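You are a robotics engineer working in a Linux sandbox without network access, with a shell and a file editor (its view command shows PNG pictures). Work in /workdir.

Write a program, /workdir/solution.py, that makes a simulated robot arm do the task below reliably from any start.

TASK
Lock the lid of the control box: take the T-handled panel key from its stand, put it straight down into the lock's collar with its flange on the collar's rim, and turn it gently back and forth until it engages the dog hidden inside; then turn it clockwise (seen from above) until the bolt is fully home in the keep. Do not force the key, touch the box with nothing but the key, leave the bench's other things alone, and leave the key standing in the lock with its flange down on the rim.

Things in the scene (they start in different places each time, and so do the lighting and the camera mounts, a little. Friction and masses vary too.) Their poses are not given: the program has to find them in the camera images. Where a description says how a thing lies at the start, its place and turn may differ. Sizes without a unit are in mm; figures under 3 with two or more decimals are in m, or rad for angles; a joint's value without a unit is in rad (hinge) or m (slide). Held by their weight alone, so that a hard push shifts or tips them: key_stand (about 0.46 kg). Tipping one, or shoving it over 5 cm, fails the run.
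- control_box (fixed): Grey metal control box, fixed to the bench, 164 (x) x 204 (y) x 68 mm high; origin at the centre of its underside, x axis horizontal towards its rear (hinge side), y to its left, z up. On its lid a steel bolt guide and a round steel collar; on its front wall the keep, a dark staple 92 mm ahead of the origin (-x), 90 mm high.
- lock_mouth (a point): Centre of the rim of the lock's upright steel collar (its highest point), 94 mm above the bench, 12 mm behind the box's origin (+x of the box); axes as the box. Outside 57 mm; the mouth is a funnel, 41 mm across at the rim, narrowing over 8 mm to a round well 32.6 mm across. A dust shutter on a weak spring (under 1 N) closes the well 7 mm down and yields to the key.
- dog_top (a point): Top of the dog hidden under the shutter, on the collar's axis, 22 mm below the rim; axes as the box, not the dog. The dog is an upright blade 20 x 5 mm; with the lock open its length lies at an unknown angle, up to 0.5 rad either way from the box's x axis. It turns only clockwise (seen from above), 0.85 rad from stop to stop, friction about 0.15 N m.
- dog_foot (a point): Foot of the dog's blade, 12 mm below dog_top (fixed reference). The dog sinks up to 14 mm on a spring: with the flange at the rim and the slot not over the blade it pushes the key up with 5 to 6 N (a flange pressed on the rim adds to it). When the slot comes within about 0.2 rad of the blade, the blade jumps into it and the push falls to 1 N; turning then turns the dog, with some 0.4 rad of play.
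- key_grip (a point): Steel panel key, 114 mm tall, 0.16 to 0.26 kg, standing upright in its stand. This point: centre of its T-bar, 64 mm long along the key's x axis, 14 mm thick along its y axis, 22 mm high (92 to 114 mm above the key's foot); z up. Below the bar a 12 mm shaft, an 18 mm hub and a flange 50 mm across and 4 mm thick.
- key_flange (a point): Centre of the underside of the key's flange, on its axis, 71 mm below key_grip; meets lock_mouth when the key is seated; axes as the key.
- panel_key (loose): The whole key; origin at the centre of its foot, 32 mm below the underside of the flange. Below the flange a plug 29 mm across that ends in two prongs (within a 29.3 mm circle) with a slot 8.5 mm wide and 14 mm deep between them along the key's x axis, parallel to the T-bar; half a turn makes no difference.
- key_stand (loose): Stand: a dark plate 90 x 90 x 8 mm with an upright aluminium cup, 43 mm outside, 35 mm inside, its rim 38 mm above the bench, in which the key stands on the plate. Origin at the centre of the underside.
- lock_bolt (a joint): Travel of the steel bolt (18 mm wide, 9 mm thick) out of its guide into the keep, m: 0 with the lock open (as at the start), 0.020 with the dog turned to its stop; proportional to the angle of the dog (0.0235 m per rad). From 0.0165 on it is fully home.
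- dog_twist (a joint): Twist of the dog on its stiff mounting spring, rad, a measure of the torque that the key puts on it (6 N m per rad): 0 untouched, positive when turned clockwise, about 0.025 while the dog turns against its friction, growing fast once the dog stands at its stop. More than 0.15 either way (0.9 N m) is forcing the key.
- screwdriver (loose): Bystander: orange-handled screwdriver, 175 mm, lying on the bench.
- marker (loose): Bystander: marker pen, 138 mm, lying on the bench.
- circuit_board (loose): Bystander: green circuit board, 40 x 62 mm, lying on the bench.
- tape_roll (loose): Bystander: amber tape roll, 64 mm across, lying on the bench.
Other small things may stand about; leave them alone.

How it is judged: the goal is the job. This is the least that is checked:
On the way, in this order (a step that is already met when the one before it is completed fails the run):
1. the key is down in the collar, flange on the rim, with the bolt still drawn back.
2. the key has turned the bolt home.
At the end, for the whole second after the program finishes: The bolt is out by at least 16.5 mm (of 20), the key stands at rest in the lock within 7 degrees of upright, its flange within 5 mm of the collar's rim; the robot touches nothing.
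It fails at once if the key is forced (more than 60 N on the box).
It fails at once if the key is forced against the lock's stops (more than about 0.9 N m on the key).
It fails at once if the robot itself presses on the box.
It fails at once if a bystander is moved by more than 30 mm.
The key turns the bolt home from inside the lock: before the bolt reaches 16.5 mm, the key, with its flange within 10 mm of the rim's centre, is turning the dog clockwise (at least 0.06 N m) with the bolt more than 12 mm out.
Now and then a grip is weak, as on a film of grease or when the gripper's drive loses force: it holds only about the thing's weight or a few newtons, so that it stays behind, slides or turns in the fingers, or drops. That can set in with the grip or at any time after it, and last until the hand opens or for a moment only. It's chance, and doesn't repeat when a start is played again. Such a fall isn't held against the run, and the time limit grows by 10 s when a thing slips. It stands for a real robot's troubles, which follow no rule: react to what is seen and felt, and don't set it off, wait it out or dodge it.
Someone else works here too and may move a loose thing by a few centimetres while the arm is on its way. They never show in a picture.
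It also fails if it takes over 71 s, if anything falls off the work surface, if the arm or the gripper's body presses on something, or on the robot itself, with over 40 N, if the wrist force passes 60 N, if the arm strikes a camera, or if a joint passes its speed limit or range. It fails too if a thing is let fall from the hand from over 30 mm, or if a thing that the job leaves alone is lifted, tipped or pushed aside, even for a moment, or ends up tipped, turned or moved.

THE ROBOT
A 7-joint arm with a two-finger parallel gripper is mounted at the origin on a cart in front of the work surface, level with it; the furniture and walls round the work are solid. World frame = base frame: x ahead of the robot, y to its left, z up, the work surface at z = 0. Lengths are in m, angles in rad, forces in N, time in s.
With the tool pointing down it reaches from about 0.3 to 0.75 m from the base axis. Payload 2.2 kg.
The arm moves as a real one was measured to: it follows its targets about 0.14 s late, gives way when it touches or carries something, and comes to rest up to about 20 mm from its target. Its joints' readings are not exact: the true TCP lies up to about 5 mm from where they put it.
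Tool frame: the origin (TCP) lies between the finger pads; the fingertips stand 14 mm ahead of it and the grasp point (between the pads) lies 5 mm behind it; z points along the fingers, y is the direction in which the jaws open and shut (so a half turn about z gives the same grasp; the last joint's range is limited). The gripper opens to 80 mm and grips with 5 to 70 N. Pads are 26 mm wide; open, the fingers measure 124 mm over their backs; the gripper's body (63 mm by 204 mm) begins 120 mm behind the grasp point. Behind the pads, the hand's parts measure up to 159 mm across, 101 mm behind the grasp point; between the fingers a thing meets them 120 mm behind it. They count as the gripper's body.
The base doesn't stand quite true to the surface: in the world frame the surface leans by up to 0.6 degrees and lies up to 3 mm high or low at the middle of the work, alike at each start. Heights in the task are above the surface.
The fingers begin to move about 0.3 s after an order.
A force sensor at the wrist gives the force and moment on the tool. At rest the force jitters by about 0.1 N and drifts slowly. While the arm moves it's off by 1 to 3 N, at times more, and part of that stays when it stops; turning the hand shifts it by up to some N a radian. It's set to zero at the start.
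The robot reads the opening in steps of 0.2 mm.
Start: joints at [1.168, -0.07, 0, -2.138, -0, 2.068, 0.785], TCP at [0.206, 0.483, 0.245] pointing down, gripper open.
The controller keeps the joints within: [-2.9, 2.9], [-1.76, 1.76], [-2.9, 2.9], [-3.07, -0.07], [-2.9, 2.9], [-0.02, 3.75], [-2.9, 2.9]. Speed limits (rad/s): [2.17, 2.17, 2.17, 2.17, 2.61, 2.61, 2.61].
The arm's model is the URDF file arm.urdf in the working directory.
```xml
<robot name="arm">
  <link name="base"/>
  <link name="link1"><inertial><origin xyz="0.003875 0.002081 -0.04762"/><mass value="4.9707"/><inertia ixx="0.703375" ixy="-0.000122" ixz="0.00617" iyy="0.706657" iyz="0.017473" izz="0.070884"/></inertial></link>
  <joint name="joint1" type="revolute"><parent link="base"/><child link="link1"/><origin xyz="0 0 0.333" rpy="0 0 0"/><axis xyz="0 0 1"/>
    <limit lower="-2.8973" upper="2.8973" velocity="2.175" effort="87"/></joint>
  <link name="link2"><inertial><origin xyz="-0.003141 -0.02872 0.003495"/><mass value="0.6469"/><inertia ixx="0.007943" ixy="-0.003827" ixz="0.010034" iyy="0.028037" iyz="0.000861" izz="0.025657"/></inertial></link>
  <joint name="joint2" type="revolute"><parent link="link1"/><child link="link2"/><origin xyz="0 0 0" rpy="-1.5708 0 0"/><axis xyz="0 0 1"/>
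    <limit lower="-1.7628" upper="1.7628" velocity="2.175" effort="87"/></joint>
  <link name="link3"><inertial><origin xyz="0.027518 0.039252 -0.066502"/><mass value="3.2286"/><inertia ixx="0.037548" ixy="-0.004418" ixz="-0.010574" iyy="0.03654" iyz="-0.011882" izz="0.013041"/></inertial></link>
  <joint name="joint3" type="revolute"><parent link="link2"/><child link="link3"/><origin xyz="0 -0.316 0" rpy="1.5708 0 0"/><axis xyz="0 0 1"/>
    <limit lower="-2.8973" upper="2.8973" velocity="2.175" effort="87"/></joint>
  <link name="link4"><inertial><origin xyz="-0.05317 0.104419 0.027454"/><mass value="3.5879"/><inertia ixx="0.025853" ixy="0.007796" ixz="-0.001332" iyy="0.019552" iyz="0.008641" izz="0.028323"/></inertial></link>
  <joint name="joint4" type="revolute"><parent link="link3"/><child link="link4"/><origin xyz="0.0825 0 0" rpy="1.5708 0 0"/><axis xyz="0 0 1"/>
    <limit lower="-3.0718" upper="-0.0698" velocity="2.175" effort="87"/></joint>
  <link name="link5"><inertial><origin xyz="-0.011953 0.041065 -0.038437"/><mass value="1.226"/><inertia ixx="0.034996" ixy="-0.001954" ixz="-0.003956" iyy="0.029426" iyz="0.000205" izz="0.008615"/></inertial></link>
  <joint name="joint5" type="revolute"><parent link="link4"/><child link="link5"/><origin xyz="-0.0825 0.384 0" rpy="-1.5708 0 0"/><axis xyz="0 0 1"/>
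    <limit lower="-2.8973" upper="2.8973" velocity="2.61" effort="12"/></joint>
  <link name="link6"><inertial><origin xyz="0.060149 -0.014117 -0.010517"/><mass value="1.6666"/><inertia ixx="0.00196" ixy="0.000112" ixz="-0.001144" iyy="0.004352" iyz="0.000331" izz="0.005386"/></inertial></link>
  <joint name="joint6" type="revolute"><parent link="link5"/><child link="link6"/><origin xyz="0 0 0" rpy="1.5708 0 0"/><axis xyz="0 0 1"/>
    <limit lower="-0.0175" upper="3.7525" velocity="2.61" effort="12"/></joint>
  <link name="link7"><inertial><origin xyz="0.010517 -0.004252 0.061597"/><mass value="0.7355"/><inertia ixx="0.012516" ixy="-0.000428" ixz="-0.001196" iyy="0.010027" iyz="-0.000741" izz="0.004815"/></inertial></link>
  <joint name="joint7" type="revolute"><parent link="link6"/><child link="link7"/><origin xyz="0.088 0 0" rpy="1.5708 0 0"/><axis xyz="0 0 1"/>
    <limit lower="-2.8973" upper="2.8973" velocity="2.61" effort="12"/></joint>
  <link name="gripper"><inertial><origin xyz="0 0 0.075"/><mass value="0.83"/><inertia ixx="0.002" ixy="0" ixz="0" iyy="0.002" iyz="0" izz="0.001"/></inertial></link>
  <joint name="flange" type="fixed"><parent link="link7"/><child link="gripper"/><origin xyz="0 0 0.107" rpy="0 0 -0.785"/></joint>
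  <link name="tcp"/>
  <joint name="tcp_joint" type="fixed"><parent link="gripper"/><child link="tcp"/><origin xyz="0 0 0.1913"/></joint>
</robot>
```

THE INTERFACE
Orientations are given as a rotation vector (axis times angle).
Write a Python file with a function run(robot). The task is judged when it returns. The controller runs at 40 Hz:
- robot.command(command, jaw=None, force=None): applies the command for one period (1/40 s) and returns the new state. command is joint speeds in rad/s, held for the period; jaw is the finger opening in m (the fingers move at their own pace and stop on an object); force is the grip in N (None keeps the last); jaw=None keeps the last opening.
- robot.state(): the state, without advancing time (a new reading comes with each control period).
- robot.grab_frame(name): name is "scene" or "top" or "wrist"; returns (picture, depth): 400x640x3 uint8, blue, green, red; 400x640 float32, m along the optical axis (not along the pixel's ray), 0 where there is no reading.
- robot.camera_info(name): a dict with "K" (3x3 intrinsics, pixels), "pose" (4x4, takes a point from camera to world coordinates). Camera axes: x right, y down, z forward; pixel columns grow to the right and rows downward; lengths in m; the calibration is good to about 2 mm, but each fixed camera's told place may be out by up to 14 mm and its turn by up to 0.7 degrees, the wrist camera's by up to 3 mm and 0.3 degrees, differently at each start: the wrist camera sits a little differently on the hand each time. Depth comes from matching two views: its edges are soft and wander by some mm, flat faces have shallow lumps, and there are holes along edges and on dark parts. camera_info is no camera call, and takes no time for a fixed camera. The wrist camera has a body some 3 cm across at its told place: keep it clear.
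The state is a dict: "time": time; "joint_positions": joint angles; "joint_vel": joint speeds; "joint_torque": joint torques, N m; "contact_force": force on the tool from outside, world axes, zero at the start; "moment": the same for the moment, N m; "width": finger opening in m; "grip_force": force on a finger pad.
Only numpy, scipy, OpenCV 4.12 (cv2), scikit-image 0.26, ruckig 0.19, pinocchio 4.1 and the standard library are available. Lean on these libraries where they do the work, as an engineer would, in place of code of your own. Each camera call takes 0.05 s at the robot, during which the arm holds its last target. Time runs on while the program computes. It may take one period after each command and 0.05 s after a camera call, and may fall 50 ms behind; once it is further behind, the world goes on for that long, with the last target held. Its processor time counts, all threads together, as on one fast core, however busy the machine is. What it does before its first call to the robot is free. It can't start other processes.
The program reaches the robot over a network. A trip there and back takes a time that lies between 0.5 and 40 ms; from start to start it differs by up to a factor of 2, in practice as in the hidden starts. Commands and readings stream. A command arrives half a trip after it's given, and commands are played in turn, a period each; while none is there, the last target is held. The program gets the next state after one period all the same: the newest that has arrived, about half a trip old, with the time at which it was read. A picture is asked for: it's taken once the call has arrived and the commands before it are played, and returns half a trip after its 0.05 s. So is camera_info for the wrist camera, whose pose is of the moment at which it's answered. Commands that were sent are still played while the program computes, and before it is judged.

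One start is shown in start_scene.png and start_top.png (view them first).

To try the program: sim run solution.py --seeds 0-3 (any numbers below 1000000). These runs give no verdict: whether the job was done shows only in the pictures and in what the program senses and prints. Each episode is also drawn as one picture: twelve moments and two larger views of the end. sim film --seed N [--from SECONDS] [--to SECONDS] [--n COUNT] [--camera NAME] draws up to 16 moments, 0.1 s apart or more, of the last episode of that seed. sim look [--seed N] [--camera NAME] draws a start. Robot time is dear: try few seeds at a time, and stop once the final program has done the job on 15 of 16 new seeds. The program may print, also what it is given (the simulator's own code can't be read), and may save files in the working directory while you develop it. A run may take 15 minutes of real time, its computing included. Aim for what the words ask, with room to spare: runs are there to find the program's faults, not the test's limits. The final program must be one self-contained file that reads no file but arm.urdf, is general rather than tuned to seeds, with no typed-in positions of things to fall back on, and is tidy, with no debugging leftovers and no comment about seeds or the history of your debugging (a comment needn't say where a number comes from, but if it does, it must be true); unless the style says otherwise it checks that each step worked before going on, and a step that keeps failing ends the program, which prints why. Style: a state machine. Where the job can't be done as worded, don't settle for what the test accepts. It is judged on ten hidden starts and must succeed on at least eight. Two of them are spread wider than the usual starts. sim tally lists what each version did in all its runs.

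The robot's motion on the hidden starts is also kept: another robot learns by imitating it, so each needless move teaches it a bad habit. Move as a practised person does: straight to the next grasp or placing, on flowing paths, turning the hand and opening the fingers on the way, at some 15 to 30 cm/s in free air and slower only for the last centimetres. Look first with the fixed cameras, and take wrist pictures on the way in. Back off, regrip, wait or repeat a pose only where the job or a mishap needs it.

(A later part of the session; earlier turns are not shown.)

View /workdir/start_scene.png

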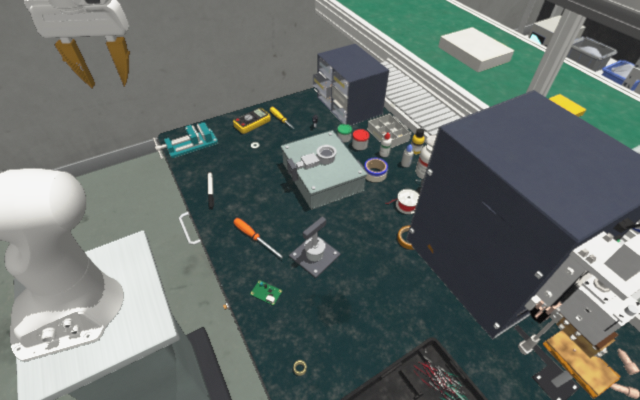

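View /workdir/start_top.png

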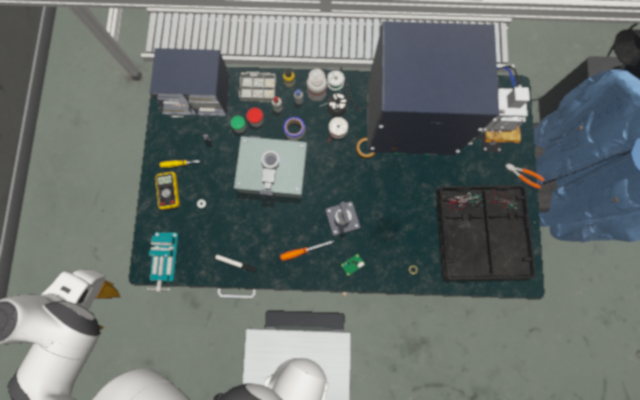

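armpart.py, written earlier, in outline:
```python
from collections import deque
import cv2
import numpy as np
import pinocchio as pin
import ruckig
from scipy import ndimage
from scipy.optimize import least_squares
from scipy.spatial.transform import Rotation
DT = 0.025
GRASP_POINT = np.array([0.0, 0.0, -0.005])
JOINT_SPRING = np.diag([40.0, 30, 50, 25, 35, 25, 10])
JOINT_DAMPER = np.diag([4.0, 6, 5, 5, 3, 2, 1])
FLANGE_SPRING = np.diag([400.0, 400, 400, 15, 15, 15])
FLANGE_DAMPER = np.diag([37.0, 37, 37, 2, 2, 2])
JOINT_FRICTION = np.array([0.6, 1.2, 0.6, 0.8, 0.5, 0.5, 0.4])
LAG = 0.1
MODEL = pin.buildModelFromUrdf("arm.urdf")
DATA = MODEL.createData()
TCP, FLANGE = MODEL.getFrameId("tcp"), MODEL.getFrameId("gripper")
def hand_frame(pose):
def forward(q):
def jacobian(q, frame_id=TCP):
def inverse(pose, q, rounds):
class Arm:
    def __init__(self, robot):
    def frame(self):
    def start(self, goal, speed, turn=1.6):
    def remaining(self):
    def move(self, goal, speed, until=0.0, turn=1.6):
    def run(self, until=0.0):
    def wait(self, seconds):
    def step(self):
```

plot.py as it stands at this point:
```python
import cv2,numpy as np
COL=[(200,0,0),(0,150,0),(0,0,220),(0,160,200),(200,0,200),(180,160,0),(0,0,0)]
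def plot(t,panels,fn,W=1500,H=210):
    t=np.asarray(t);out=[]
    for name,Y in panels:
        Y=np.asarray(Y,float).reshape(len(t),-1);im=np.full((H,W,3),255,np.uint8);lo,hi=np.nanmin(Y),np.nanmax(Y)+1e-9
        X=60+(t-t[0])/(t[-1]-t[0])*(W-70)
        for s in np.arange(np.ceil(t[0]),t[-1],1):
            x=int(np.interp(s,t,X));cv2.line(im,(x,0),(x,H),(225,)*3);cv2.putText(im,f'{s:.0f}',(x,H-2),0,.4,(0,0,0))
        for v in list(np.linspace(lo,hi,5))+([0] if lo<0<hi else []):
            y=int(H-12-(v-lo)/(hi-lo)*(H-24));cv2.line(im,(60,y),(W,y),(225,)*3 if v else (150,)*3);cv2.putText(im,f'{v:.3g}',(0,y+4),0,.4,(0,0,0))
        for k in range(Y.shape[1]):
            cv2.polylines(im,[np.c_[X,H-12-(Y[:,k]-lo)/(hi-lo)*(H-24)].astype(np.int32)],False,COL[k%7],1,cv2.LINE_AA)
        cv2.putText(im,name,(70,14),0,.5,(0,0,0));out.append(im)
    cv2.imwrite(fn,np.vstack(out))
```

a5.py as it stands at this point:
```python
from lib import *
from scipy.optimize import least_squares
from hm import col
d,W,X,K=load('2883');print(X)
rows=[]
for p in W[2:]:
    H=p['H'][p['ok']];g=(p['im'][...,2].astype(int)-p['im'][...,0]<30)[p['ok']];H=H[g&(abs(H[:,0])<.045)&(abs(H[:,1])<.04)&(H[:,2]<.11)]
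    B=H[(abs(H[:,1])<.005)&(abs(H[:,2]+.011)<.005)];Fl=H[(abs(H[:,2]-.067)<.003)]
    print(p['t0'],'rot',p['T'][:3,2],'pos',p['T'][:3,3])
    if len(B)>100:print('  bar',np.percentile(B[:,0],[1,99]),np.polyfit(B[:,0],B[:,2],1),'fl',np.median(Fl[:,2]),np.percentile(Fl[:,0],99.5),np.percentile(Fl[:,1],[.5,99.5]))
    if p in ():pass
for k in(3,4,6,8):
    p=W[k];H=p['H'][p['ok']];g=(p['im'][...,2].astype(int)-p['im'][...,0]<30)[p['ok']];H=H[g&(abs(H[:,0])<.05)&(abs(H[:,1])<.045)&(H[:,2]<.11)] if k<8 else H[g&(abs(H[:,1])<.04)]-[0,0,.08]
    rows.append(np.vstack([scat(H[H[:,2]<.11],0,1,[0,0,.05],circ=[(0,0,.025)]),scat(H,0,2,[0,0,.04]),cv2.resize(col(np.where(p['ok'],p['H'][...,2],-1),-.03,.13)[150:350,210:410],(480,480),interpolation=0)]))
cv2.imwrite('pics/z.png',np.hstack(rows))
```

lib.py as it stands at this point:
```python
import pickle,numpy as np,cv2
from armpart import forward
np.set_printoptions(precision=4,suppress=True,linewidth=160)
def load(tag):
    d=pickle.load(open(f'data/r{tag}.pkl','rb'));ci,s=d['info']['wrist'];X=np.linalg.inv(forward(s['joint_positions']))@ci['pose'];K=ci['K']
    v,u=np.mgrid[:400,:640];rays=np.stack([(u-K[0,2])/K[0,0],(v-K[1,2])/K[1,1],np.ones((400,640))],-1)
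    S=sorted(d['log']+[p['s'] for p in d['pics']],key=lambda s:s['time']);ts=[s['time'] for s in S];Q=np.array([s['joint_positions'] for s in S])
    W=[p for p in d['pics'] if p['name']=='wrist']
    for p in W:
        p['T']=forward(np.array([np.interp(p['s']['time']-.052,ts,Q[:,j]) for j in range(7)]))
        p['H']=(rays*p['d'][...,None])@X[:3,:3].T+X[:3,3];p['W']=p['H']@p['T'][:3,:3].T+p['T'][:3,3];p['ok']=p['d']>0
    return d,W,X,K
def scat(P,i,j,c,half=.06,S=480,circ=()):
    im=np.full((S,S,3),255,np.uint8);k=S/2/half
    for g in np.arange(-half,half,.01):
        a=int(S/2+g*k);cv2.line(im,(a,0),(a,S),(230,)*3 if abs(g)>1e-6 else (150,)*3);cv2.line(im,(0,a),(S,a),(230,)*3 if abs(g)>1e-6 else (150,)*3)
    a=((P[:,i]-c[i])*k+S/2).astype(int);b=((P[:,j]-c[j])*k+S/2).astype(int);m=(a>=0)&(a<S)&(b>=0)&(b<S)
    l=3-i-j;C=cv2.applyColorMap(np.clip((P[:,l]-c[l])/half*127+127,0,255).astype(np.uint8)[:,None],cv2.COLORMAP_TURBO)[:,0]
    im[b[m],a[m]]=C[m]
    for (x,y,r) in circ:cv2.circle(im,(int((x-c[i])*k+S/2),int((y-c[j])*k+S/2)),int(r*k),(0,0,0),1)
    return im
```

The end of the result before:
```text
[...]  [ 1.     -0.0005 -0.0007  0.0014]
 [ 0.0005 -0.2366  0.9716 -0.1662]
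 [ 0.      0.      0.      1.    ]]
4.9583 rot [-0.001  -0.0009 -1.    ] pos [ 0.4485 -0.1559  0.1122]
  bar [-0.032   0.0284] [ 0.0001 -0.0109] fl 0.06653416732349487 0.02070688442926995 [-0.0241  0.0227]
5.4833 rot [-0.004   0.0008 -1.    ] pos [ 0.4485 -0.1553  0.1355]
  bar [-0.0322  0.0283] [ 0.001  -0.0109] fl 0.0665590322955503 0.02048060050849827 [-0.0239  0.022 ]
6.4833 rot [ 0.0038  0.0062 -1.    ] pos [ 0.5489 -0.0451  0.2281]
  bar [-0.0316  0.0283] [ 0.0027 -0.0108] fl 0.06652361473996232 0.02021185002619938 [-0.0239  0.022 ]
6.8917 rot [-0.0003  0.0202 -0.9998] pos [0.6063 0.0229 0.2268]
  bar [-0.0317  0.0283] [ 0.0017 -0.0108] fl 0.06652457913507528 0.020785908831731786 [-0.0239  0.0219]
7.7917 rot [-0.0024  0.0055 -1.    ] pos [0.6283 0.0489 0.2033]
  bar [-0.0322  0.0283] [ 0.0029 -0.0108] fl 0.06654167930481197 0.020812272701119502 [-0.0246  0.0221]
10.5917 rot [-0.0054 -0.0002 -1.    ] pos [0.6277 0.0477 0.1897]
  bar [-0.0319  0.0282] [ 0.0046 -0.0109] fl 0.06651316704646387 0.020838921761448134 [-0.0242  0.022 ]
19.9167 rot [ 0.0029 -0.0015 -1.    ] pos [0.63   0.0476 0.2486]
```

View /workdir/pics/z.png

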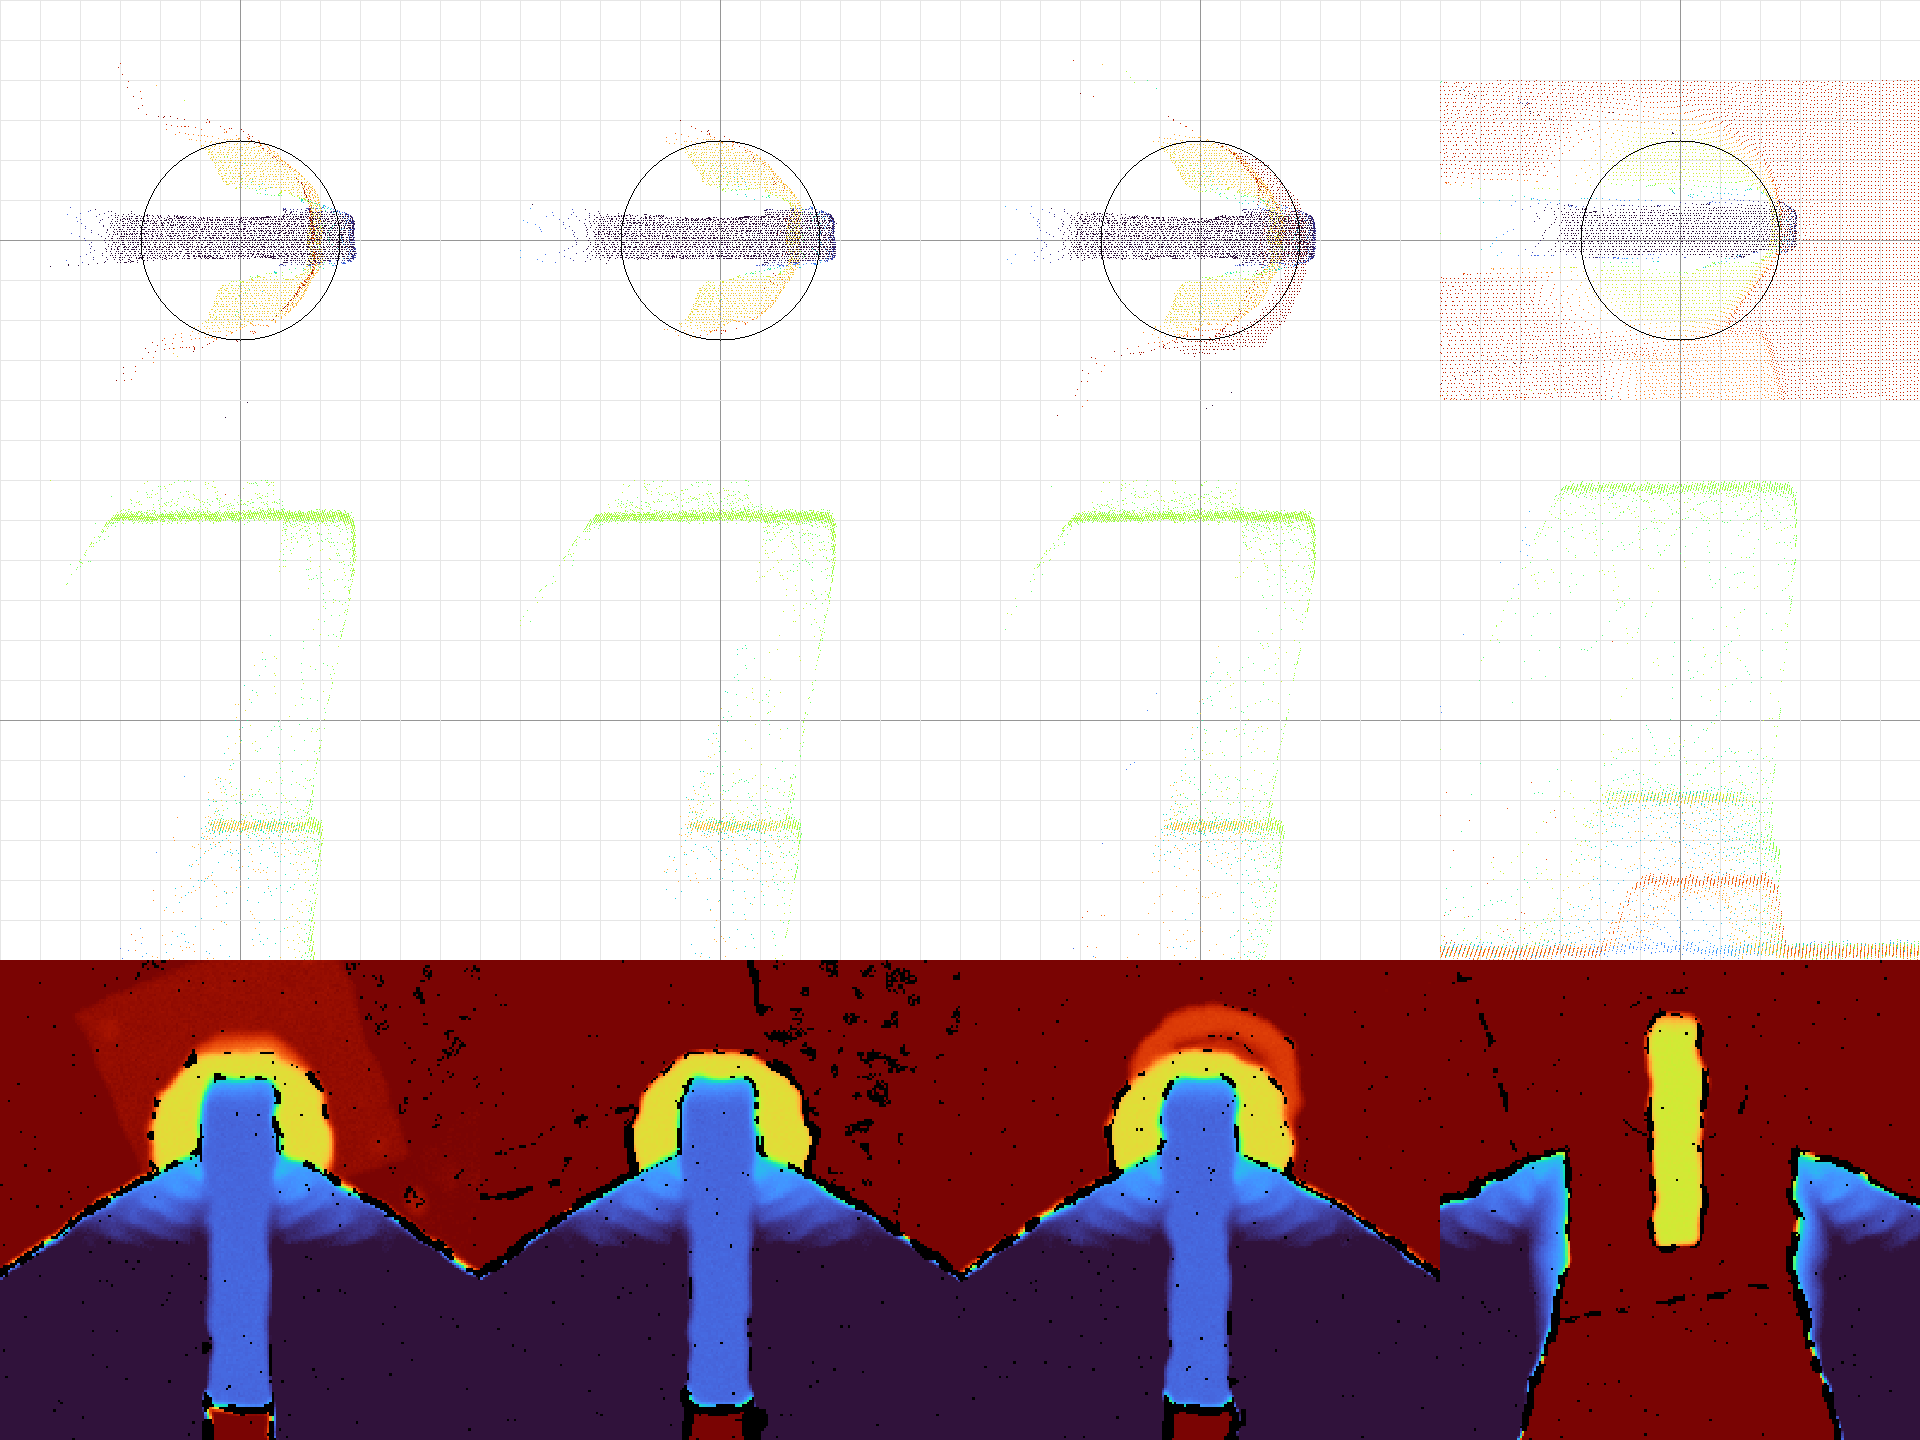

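```bash
cd /workdir; cat > a6.py <<'E'
from lib import *
import time
def edgefit(im,K,cam,frame,rings,reach=.004):
    M=K@(np.linalg.inv(cam)@frame)[:3]
    g=cv2.GaussianBlur(np.log(cv2.cvtColor(im,cv2.COLOR_BGR2GRAY).astype('f4')+20),(0,0),.7)
    gx,gy=cv2.Sobel(g,-1,1,0),cv2.Sobel(g,-1,0,1)
    a=np.linspace(0,2*np.pi,72,endpoint=False);n=np.c_[np.cos(a),np.sin(a)]
    o=np.arange(-reach,reach+1e-9,.00025);O=np.stack(np.meshgrid(o,o,indexing='ij'),-1).reshape(-1,1,2);sc=0
    for r,z in rings:
        p=(O+r*n)@M[:,:2].T+M[:,2]*z+M[:,3];uv=(p[...,:2]/p[...,2:]).astype('f4')
        d=uv[len(uv)//2]-uv[len(uv)//2].mean(0);d/=np.linalg.norm(d,axis=1)[:,None]
        X,Y=cv2.remap(gx,uv,None,1),cv2.remap(gy,uv,None,1)
        rad=abs(X*d[:,0]+Y*d[:,1]);tan=abs(X*d[:,1]-Y*d[:,0])
        sc=sc+np.sqrt(np.maximum(rad-tan,0)).mean(1)
    return O[sc.argmax(),0],sc.reshape(len(o),-1),M
def draw(im,M,c,rings):
    S=6;p=M@[*c,0,1];u0,v0=(p[:2]/p[2]-50).astype(int);o=cv2.resize(cv2.getRectSubPix(im,(101,101),(int(u0)+50,int(v0)+50)),None,fx=S,fy=S,interpolation=cv2.INTER_CUBIC)
    for r,z in rings:
        for a in np.linspace(0,6.28,40):
            p=M@[c[0]+r*np.cos(a),c[1]+r*np.sin(a),z,1];cv2.circle(o,tuple(((p[:2]/p[2]-[u0,v0]+.5)*S).astype(int).tolist()),1,(0,0,255),-1)
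    return o[:480+60,30:510][60:]
if __name__=='__main__':
  d,W,X,K=load('2883');A=[];B=[]
  for k in range(2,8):
    p=W[k];F=np.eye(4);F[:3,3]=[-.002,0,.0665];t=time.time();c,s,M=edgefit(p['im'],K,X,F,[(.025,0)]);print(k,'flange',c+F[:2,3],s.max(),np.median(s),time.time()-t)
    if k>3:A.append(draw(p['im'],M,c,[(.025,0)]))
    if k>3:
        R=[(.0285,0),(.0205,0),(.016,-.007)]
        F=np.eye(4);F[:3,3]=[.629,.047,.096]
        for rr in ([R[0]],[R[1]],[R[2]],R):
            c,s,M=edgefit(p['im'],K,p['T']@X,F,rr);print('   collar',c+F[:2,3],s.max(),np.median(s))
        B.append(draw(p['im'],M,c,R))
  cv2.imwrite('pics/z.png',np.vstack([np.hstack(A),np.hstack(B)]))
E
sed -i "s/p\['s'\]\['time'\]-.052/p['t0']/" lib.py; python3 a6.py
```

View /workdir/pics/z.png

```text
2 flange [ 0.     -0.0015] 0.5588574 0.2051342 0.005507946014404297
3 flange [-0.002 -0.001] 0.59651226 0.20274512 0.004128932952880859
4 flange [-0.0025 -0.001 ] 0.7347613 0.23634659 0.003980398178100586
   collar [0.6282 0.0478] 0.51400185 0.2574578
   collar [0.629  0.0488] 0.73855156 0.5112182
   collar [0.6292 0.0462] 1.3826756 0.59360385
   collar [0.629  0.0465] 2.4414153 1.3385122
5 flange [-0.0027 -0.001 ] 0.42061326 0.20499748 0.004575967788696289
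   collar [0.6288 0.047 ] 0.4234536 0.26857948
   collar [0.63   0.0465] 0.63029695 0.44196647
   collar [0.6305 0.0465] 1.395063 0.57758754
   collar [0.6302 0.0465] 2.3413212 1.2544917
6 flange [-0.0022 -0.0005] 0.5168296 0.26034173 0.005377531051635742
   collar [0.6288 0.0467] 0.45854345 0.21893075
   collar [0.628  0.0493] 0.49843323 0.32301337
   collar [0.631  0.0467] 0.57997453 0.350601
   collar [0.6308 0.0473] 1.1890361 0.90342605
7 flange [-0.0025 -0.001 ] 0.4874865 0.27140093 0.005048513412475586
   collar [0.6285 0.047 ] 0.42149878 0.21540777
   collar [0.6268 0.0478] 0.48424497 0.32901743
   collar [0.6308 0.0467] 0.5278623 0.37300745
   collar [0.6275 0.0473] 1.1985946 0.88428915
```

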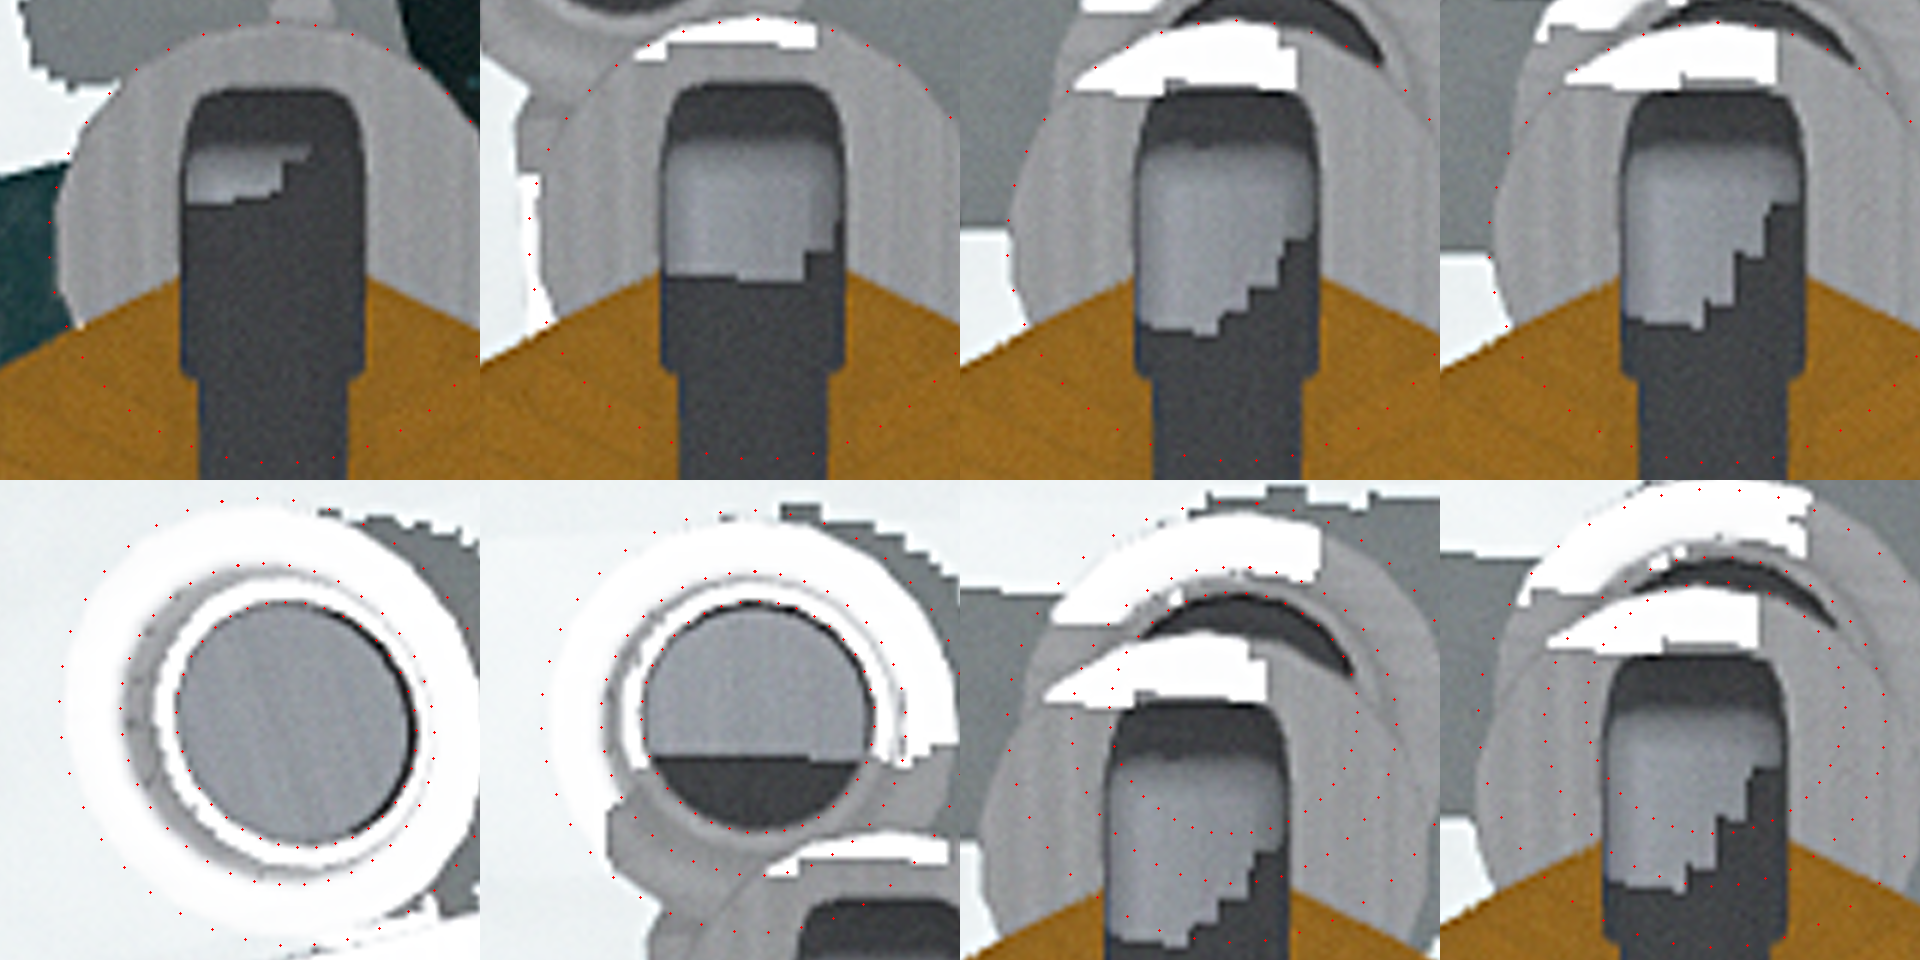

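```bash
cd /workdir; cat > a7.py <<'E'
from lib import *
import time,pinocchio as pin
def solid(e):
    return np.linalg.norm(np.maximum(e,0),axis=-1)+np.minimum(e.max(-1),0)
RB=.003
def key_distance(p):
    d=solid(np.abs(p)-(np.array([.032,.007,.011])-RB))-RB
    r=np.hypot(p[...,0],p[...,1])
    for rad,top,bot in((.006,-.011,-.067),(.025,-.067,-.071),(.0145,-.071,-.103)):
        d=np.minimum(d,solid(np.stack([r-rad,np.abs(p[...,2]-(top+bot)/2)-(top-bot)/2],-1)))
    return d
def fit(P,F,scales=(.006,.004,.003,.002,.0015,.001,.001,.001,.001,.001)):
    p=(P-F[:3,3])@F[:3,:3];P=P[key_distance(p)<.012];P=P[::1+len(P)//1500]
    for s in scales:
        p=(P-F[:3,3])@F[:3,:3];D=key_distance(p+np.r_[np.zeros((1,3)),1e-4*np.eye(3)][:,None]);d=D[0];n=(D[1:]-d).T/1e-4
        J=np.c_[n,np.cross(p,n)];w=1/(1+(d/s)**2)**2
        x=np.linalg.solve(J.T@(J*w[:,None])+np.diag([1,1,1,.002,.002,.002]),J.T@(w*d));F=F@pin.exp6(x).homogeneous
    return F,(abs(d)<.0015).mean(),len(P)
if __name__=='__main__':
 d,W,X,K=load('2883')
 for RB in(.002,.003,.004):
  for k in range(9):
    p=W[k];g=(p['im'][...,2].astype(int)-p['im'][...,0]>30).astype('u1');g=cv2.dilate(g,np.ones((3,3)))==0
    F=np.diag([1.,-1,-1,1]);held=2<=k<8
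    if not held:
        Fw=np.eye(4);Fw[:3,:3]=pin.rpy.rpyToMatrix(0,0,-.55 if k<2 else -1.65);Fw[:3,3]=[.446,-.155,.112] if k<2 else [.63,.047,.17];F=np.linalg.inv(p['T'])@Fw
    H=p['H'][p['ok']&g];H=H[np.linalg.norm(H-F[:3,3],axis=1)<.11];t=time.time();F,q,n=fit(H,F);t=time.time()-t
    if not held:F=p['T']@F
    print(k,F[:3,3]*1e3,'foot',(F@[0,0,-.103,1])[:3]*1e3,'yaw %.3f'%np.arctan2(F[1,0],F[0,0]),round(q,2),n,round(t,3))
E
python3 a7.py
```

```text
0 [ 445.2188 -153.7114  112.6445] foot [ 448.3269 -151.2831    9.7201] yaw -0.543 0.75 1040 0.016
1 [ 448.1582 -156.4014  112.6646] foot [ 448.5082 -157.0668    9.6673] yaw -0.536 0.66 1218 0.016
2 [ 4.2803 -0.7422 -0.1206] foot [  5.689   -0.2049 102.8684] yaw -0.020 0.69 1213 0.017
3 [ 2.3274 -0.2861 -0.0955] foot [  3.9543  -0.0428 102.8914] yaw 0.046 0.77 1325 0.017
4 [-3.8359  0.1188 -0.0274] foot [ -3.2896   1.1981 102.9655] yaw -0.053 0.84 1246 0.017
5 [-3.8489 -0.3197  0.0148] foot [ -3.2471   0.6142 103.0088] yaw -0.055 0.86 1250 0.017
6 [-3.6879 -0.5238 -0.0025] foot [ -2.9531   0.5725 102.989 ] yaw -0.037 0.79 1360 0.018
7 [ 4.3917 -0.1723 -0.1015] foot [  5.2886  -0.2303 102.8945] yaw 0.030 0.67 1477 0.02
8 [631.153   46.8358 175.5766] foot [632.3601  46.437   72.5845] yaw -1.660 0.61 1312 0.02
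0 [ 445.2776 -153.5068  112.6742] foot [ 448.3107 -151.0856    9.7473] yaw -0.539 0.75 1040 0.016
1 [ 448.3623 -156.5741  112.7033] foot [ 448.5438 -157.2037    9.7054] yaw -0.533 0.66 1217 0.017
2 [ 4.2908 -0.6633 -0.1264] foot [  5.6554  -0.3149 102.864 ] yaw -0.007 0.69 1213 0.019
3 [ 2.6027 -0.9503 -0.0673] foot [  3.9602   0.1174 102.9182] yaw -0.037 0.77 1324 0.018
4 [-3.7198 -0.0211 -0.0396] foot [ -3.2003   1.0798 102.9532] yaw -0.042 0.85 1246 0.017
5 [-3.7005 -0.4395  0.0052] foot [ -2.9676   0.4074 102.9992] yaw -0.038 0.86 1250 0.017
6 [-3.5774 -0.4541 -0.0256] foot [ -2.8883   0.5893 102.9668] yaw -0.033 0.79 1360 0.02
7 [ 4.4463 -0.2958 -0.1136] foot [  5.3004  -0.2844 102.8828] yaw 0.029 0.67 1477 0.023
8 [631.2987  46.7361 175.5852] foot [632.4     46.3684  72.5918] yaw -1.657 0.62 1312 0.022
0 [ 445.5467 -153.3158  112.7164] foot [ 448.3682 -151.0564    9.7798] yaw -0.530 0.76 1040 0.018
1 [ 448.1829 -155.9786  112.7118] foot [ 448.2123 -156.8707    9.7157] yaw -0.529 0.68 1217 0.02
2 [ 4.1919 -0.3552 -0.1775] foot [  5.5733   0.2421 102.8115] yaw 0.008 0.69 1213 0.019
3 [-3.5006 -0.4193 -0.0215] foot [ -2.2988   0.8461 102.9637] yaw -0.012 0.82 1324 0.021
4 [-3.5459 -0.2197 -0.0705] foot [ -2.8674   0.5512 102.9243] yaw -0.028 0.85 1246 0.021
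5 [-3.5299 -0.6231 -0.0213] foot [ -2.5909   0.1756 102.9713] yaw -0.014 0.86 1250 0.02
6 [-3.3616 -0.5742 -0.0631] foot [ -2.4783   0.5454 102.927 ] yaw -0.018 0.79 1360 0.022
7 [ 4.4521 -0.2477 -0.2012] foot [  5.3077  -0.5611 102.7948] yaw 0.022 0.67 1477 0.026
8 [631.7732  46.7527 175.6088] foot [632.388   46.4317  72.6112] yaw -1.656 0.62 1312 0.023
```

```bash
cd /workdir; cat > a8.py <<'E'
from lib import *
from armpart import *
from plot import plot
d=pickle.load(open('data/r2883.pkl','rb'));l1=[l for l in d['log'] if l['time']<8.2];l2=pickle.load(open('data/exp1.pkl','rb'))[0]
R=[]
for log in(l1,l2):
    g=lambda k:np.array([l[k] for l in log]);t=g('time');q=g('joint_positions');v=g('joint_vel');a=np.gradient(v,t,axis=0)
    r=g('joint_torque')-np.array([pin.rnea(MODEL,DATA,*x).copy() for x in zip(q,v,a)])
    Jz=np.array([jacobian(x)[2] for x in q]);ok=np.gradient(t)<.03;ok&=np.roll(ok,1)&np.roll(ok,-1)
    if log is l1:
        r-=Jz*2.3*(t>5.2)[:,None]
        plot(t,[(f'j{j+1} resid, v',np.c_[r[:,j],v[:,j]*3]) for j in range(7)],'pics/p.png',H=190)
    R.append((r[ok],v[ok],a[ok],Jz[ok]))
r,v,a,Jz=[np.vstack(x) for x in zip(*R)]
for j in range(7):
    m=abs(v[:,j])>.015
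    A=np.c_[np.sign(v[m,j]),v[m,j],a[m,j],np.ones(m.sum())];c=np.linalg.lstsq(A,r[m,j],rcond=None)[0];print(j+1,'fric,visc,arm,bias',c,(A@c-r[m,j]).std(),m.sum())
E
python3 a8.py
```

View /workdir/pics/p.png

```text
1 fric,visc,arm,bias [ 0.9248 -0.3391 -0.0268  0.2287] 0.18614365666845067 349
2 fric,visc,arm,bias [ 1.3154 -0.0186  0.3438 -1.4493] 0.25538364959970394 367
3 fric,visc,arm,bias [ 0.6146 -0.8608  0.1308  0.2551] 0.16631991937182214 301
4 fric,visc,arm,bias [ 0.8468 -0.1816  0.1346  0.7497] 0.12666285988717582 382
5 fric,visc,arm,bias [1.0765 0.0008 0.0181 0.0349] 0.015863334275549625 123
6 fric,visc,arm,bias [ 0.5113 -0.0717  0.0514  0.0812] 0.025031785317503625 294
7 fric,visc,arm,bias [ 0.381  -0.0442  0.0309 -0.005 ] 0.01525689056583212 390
```

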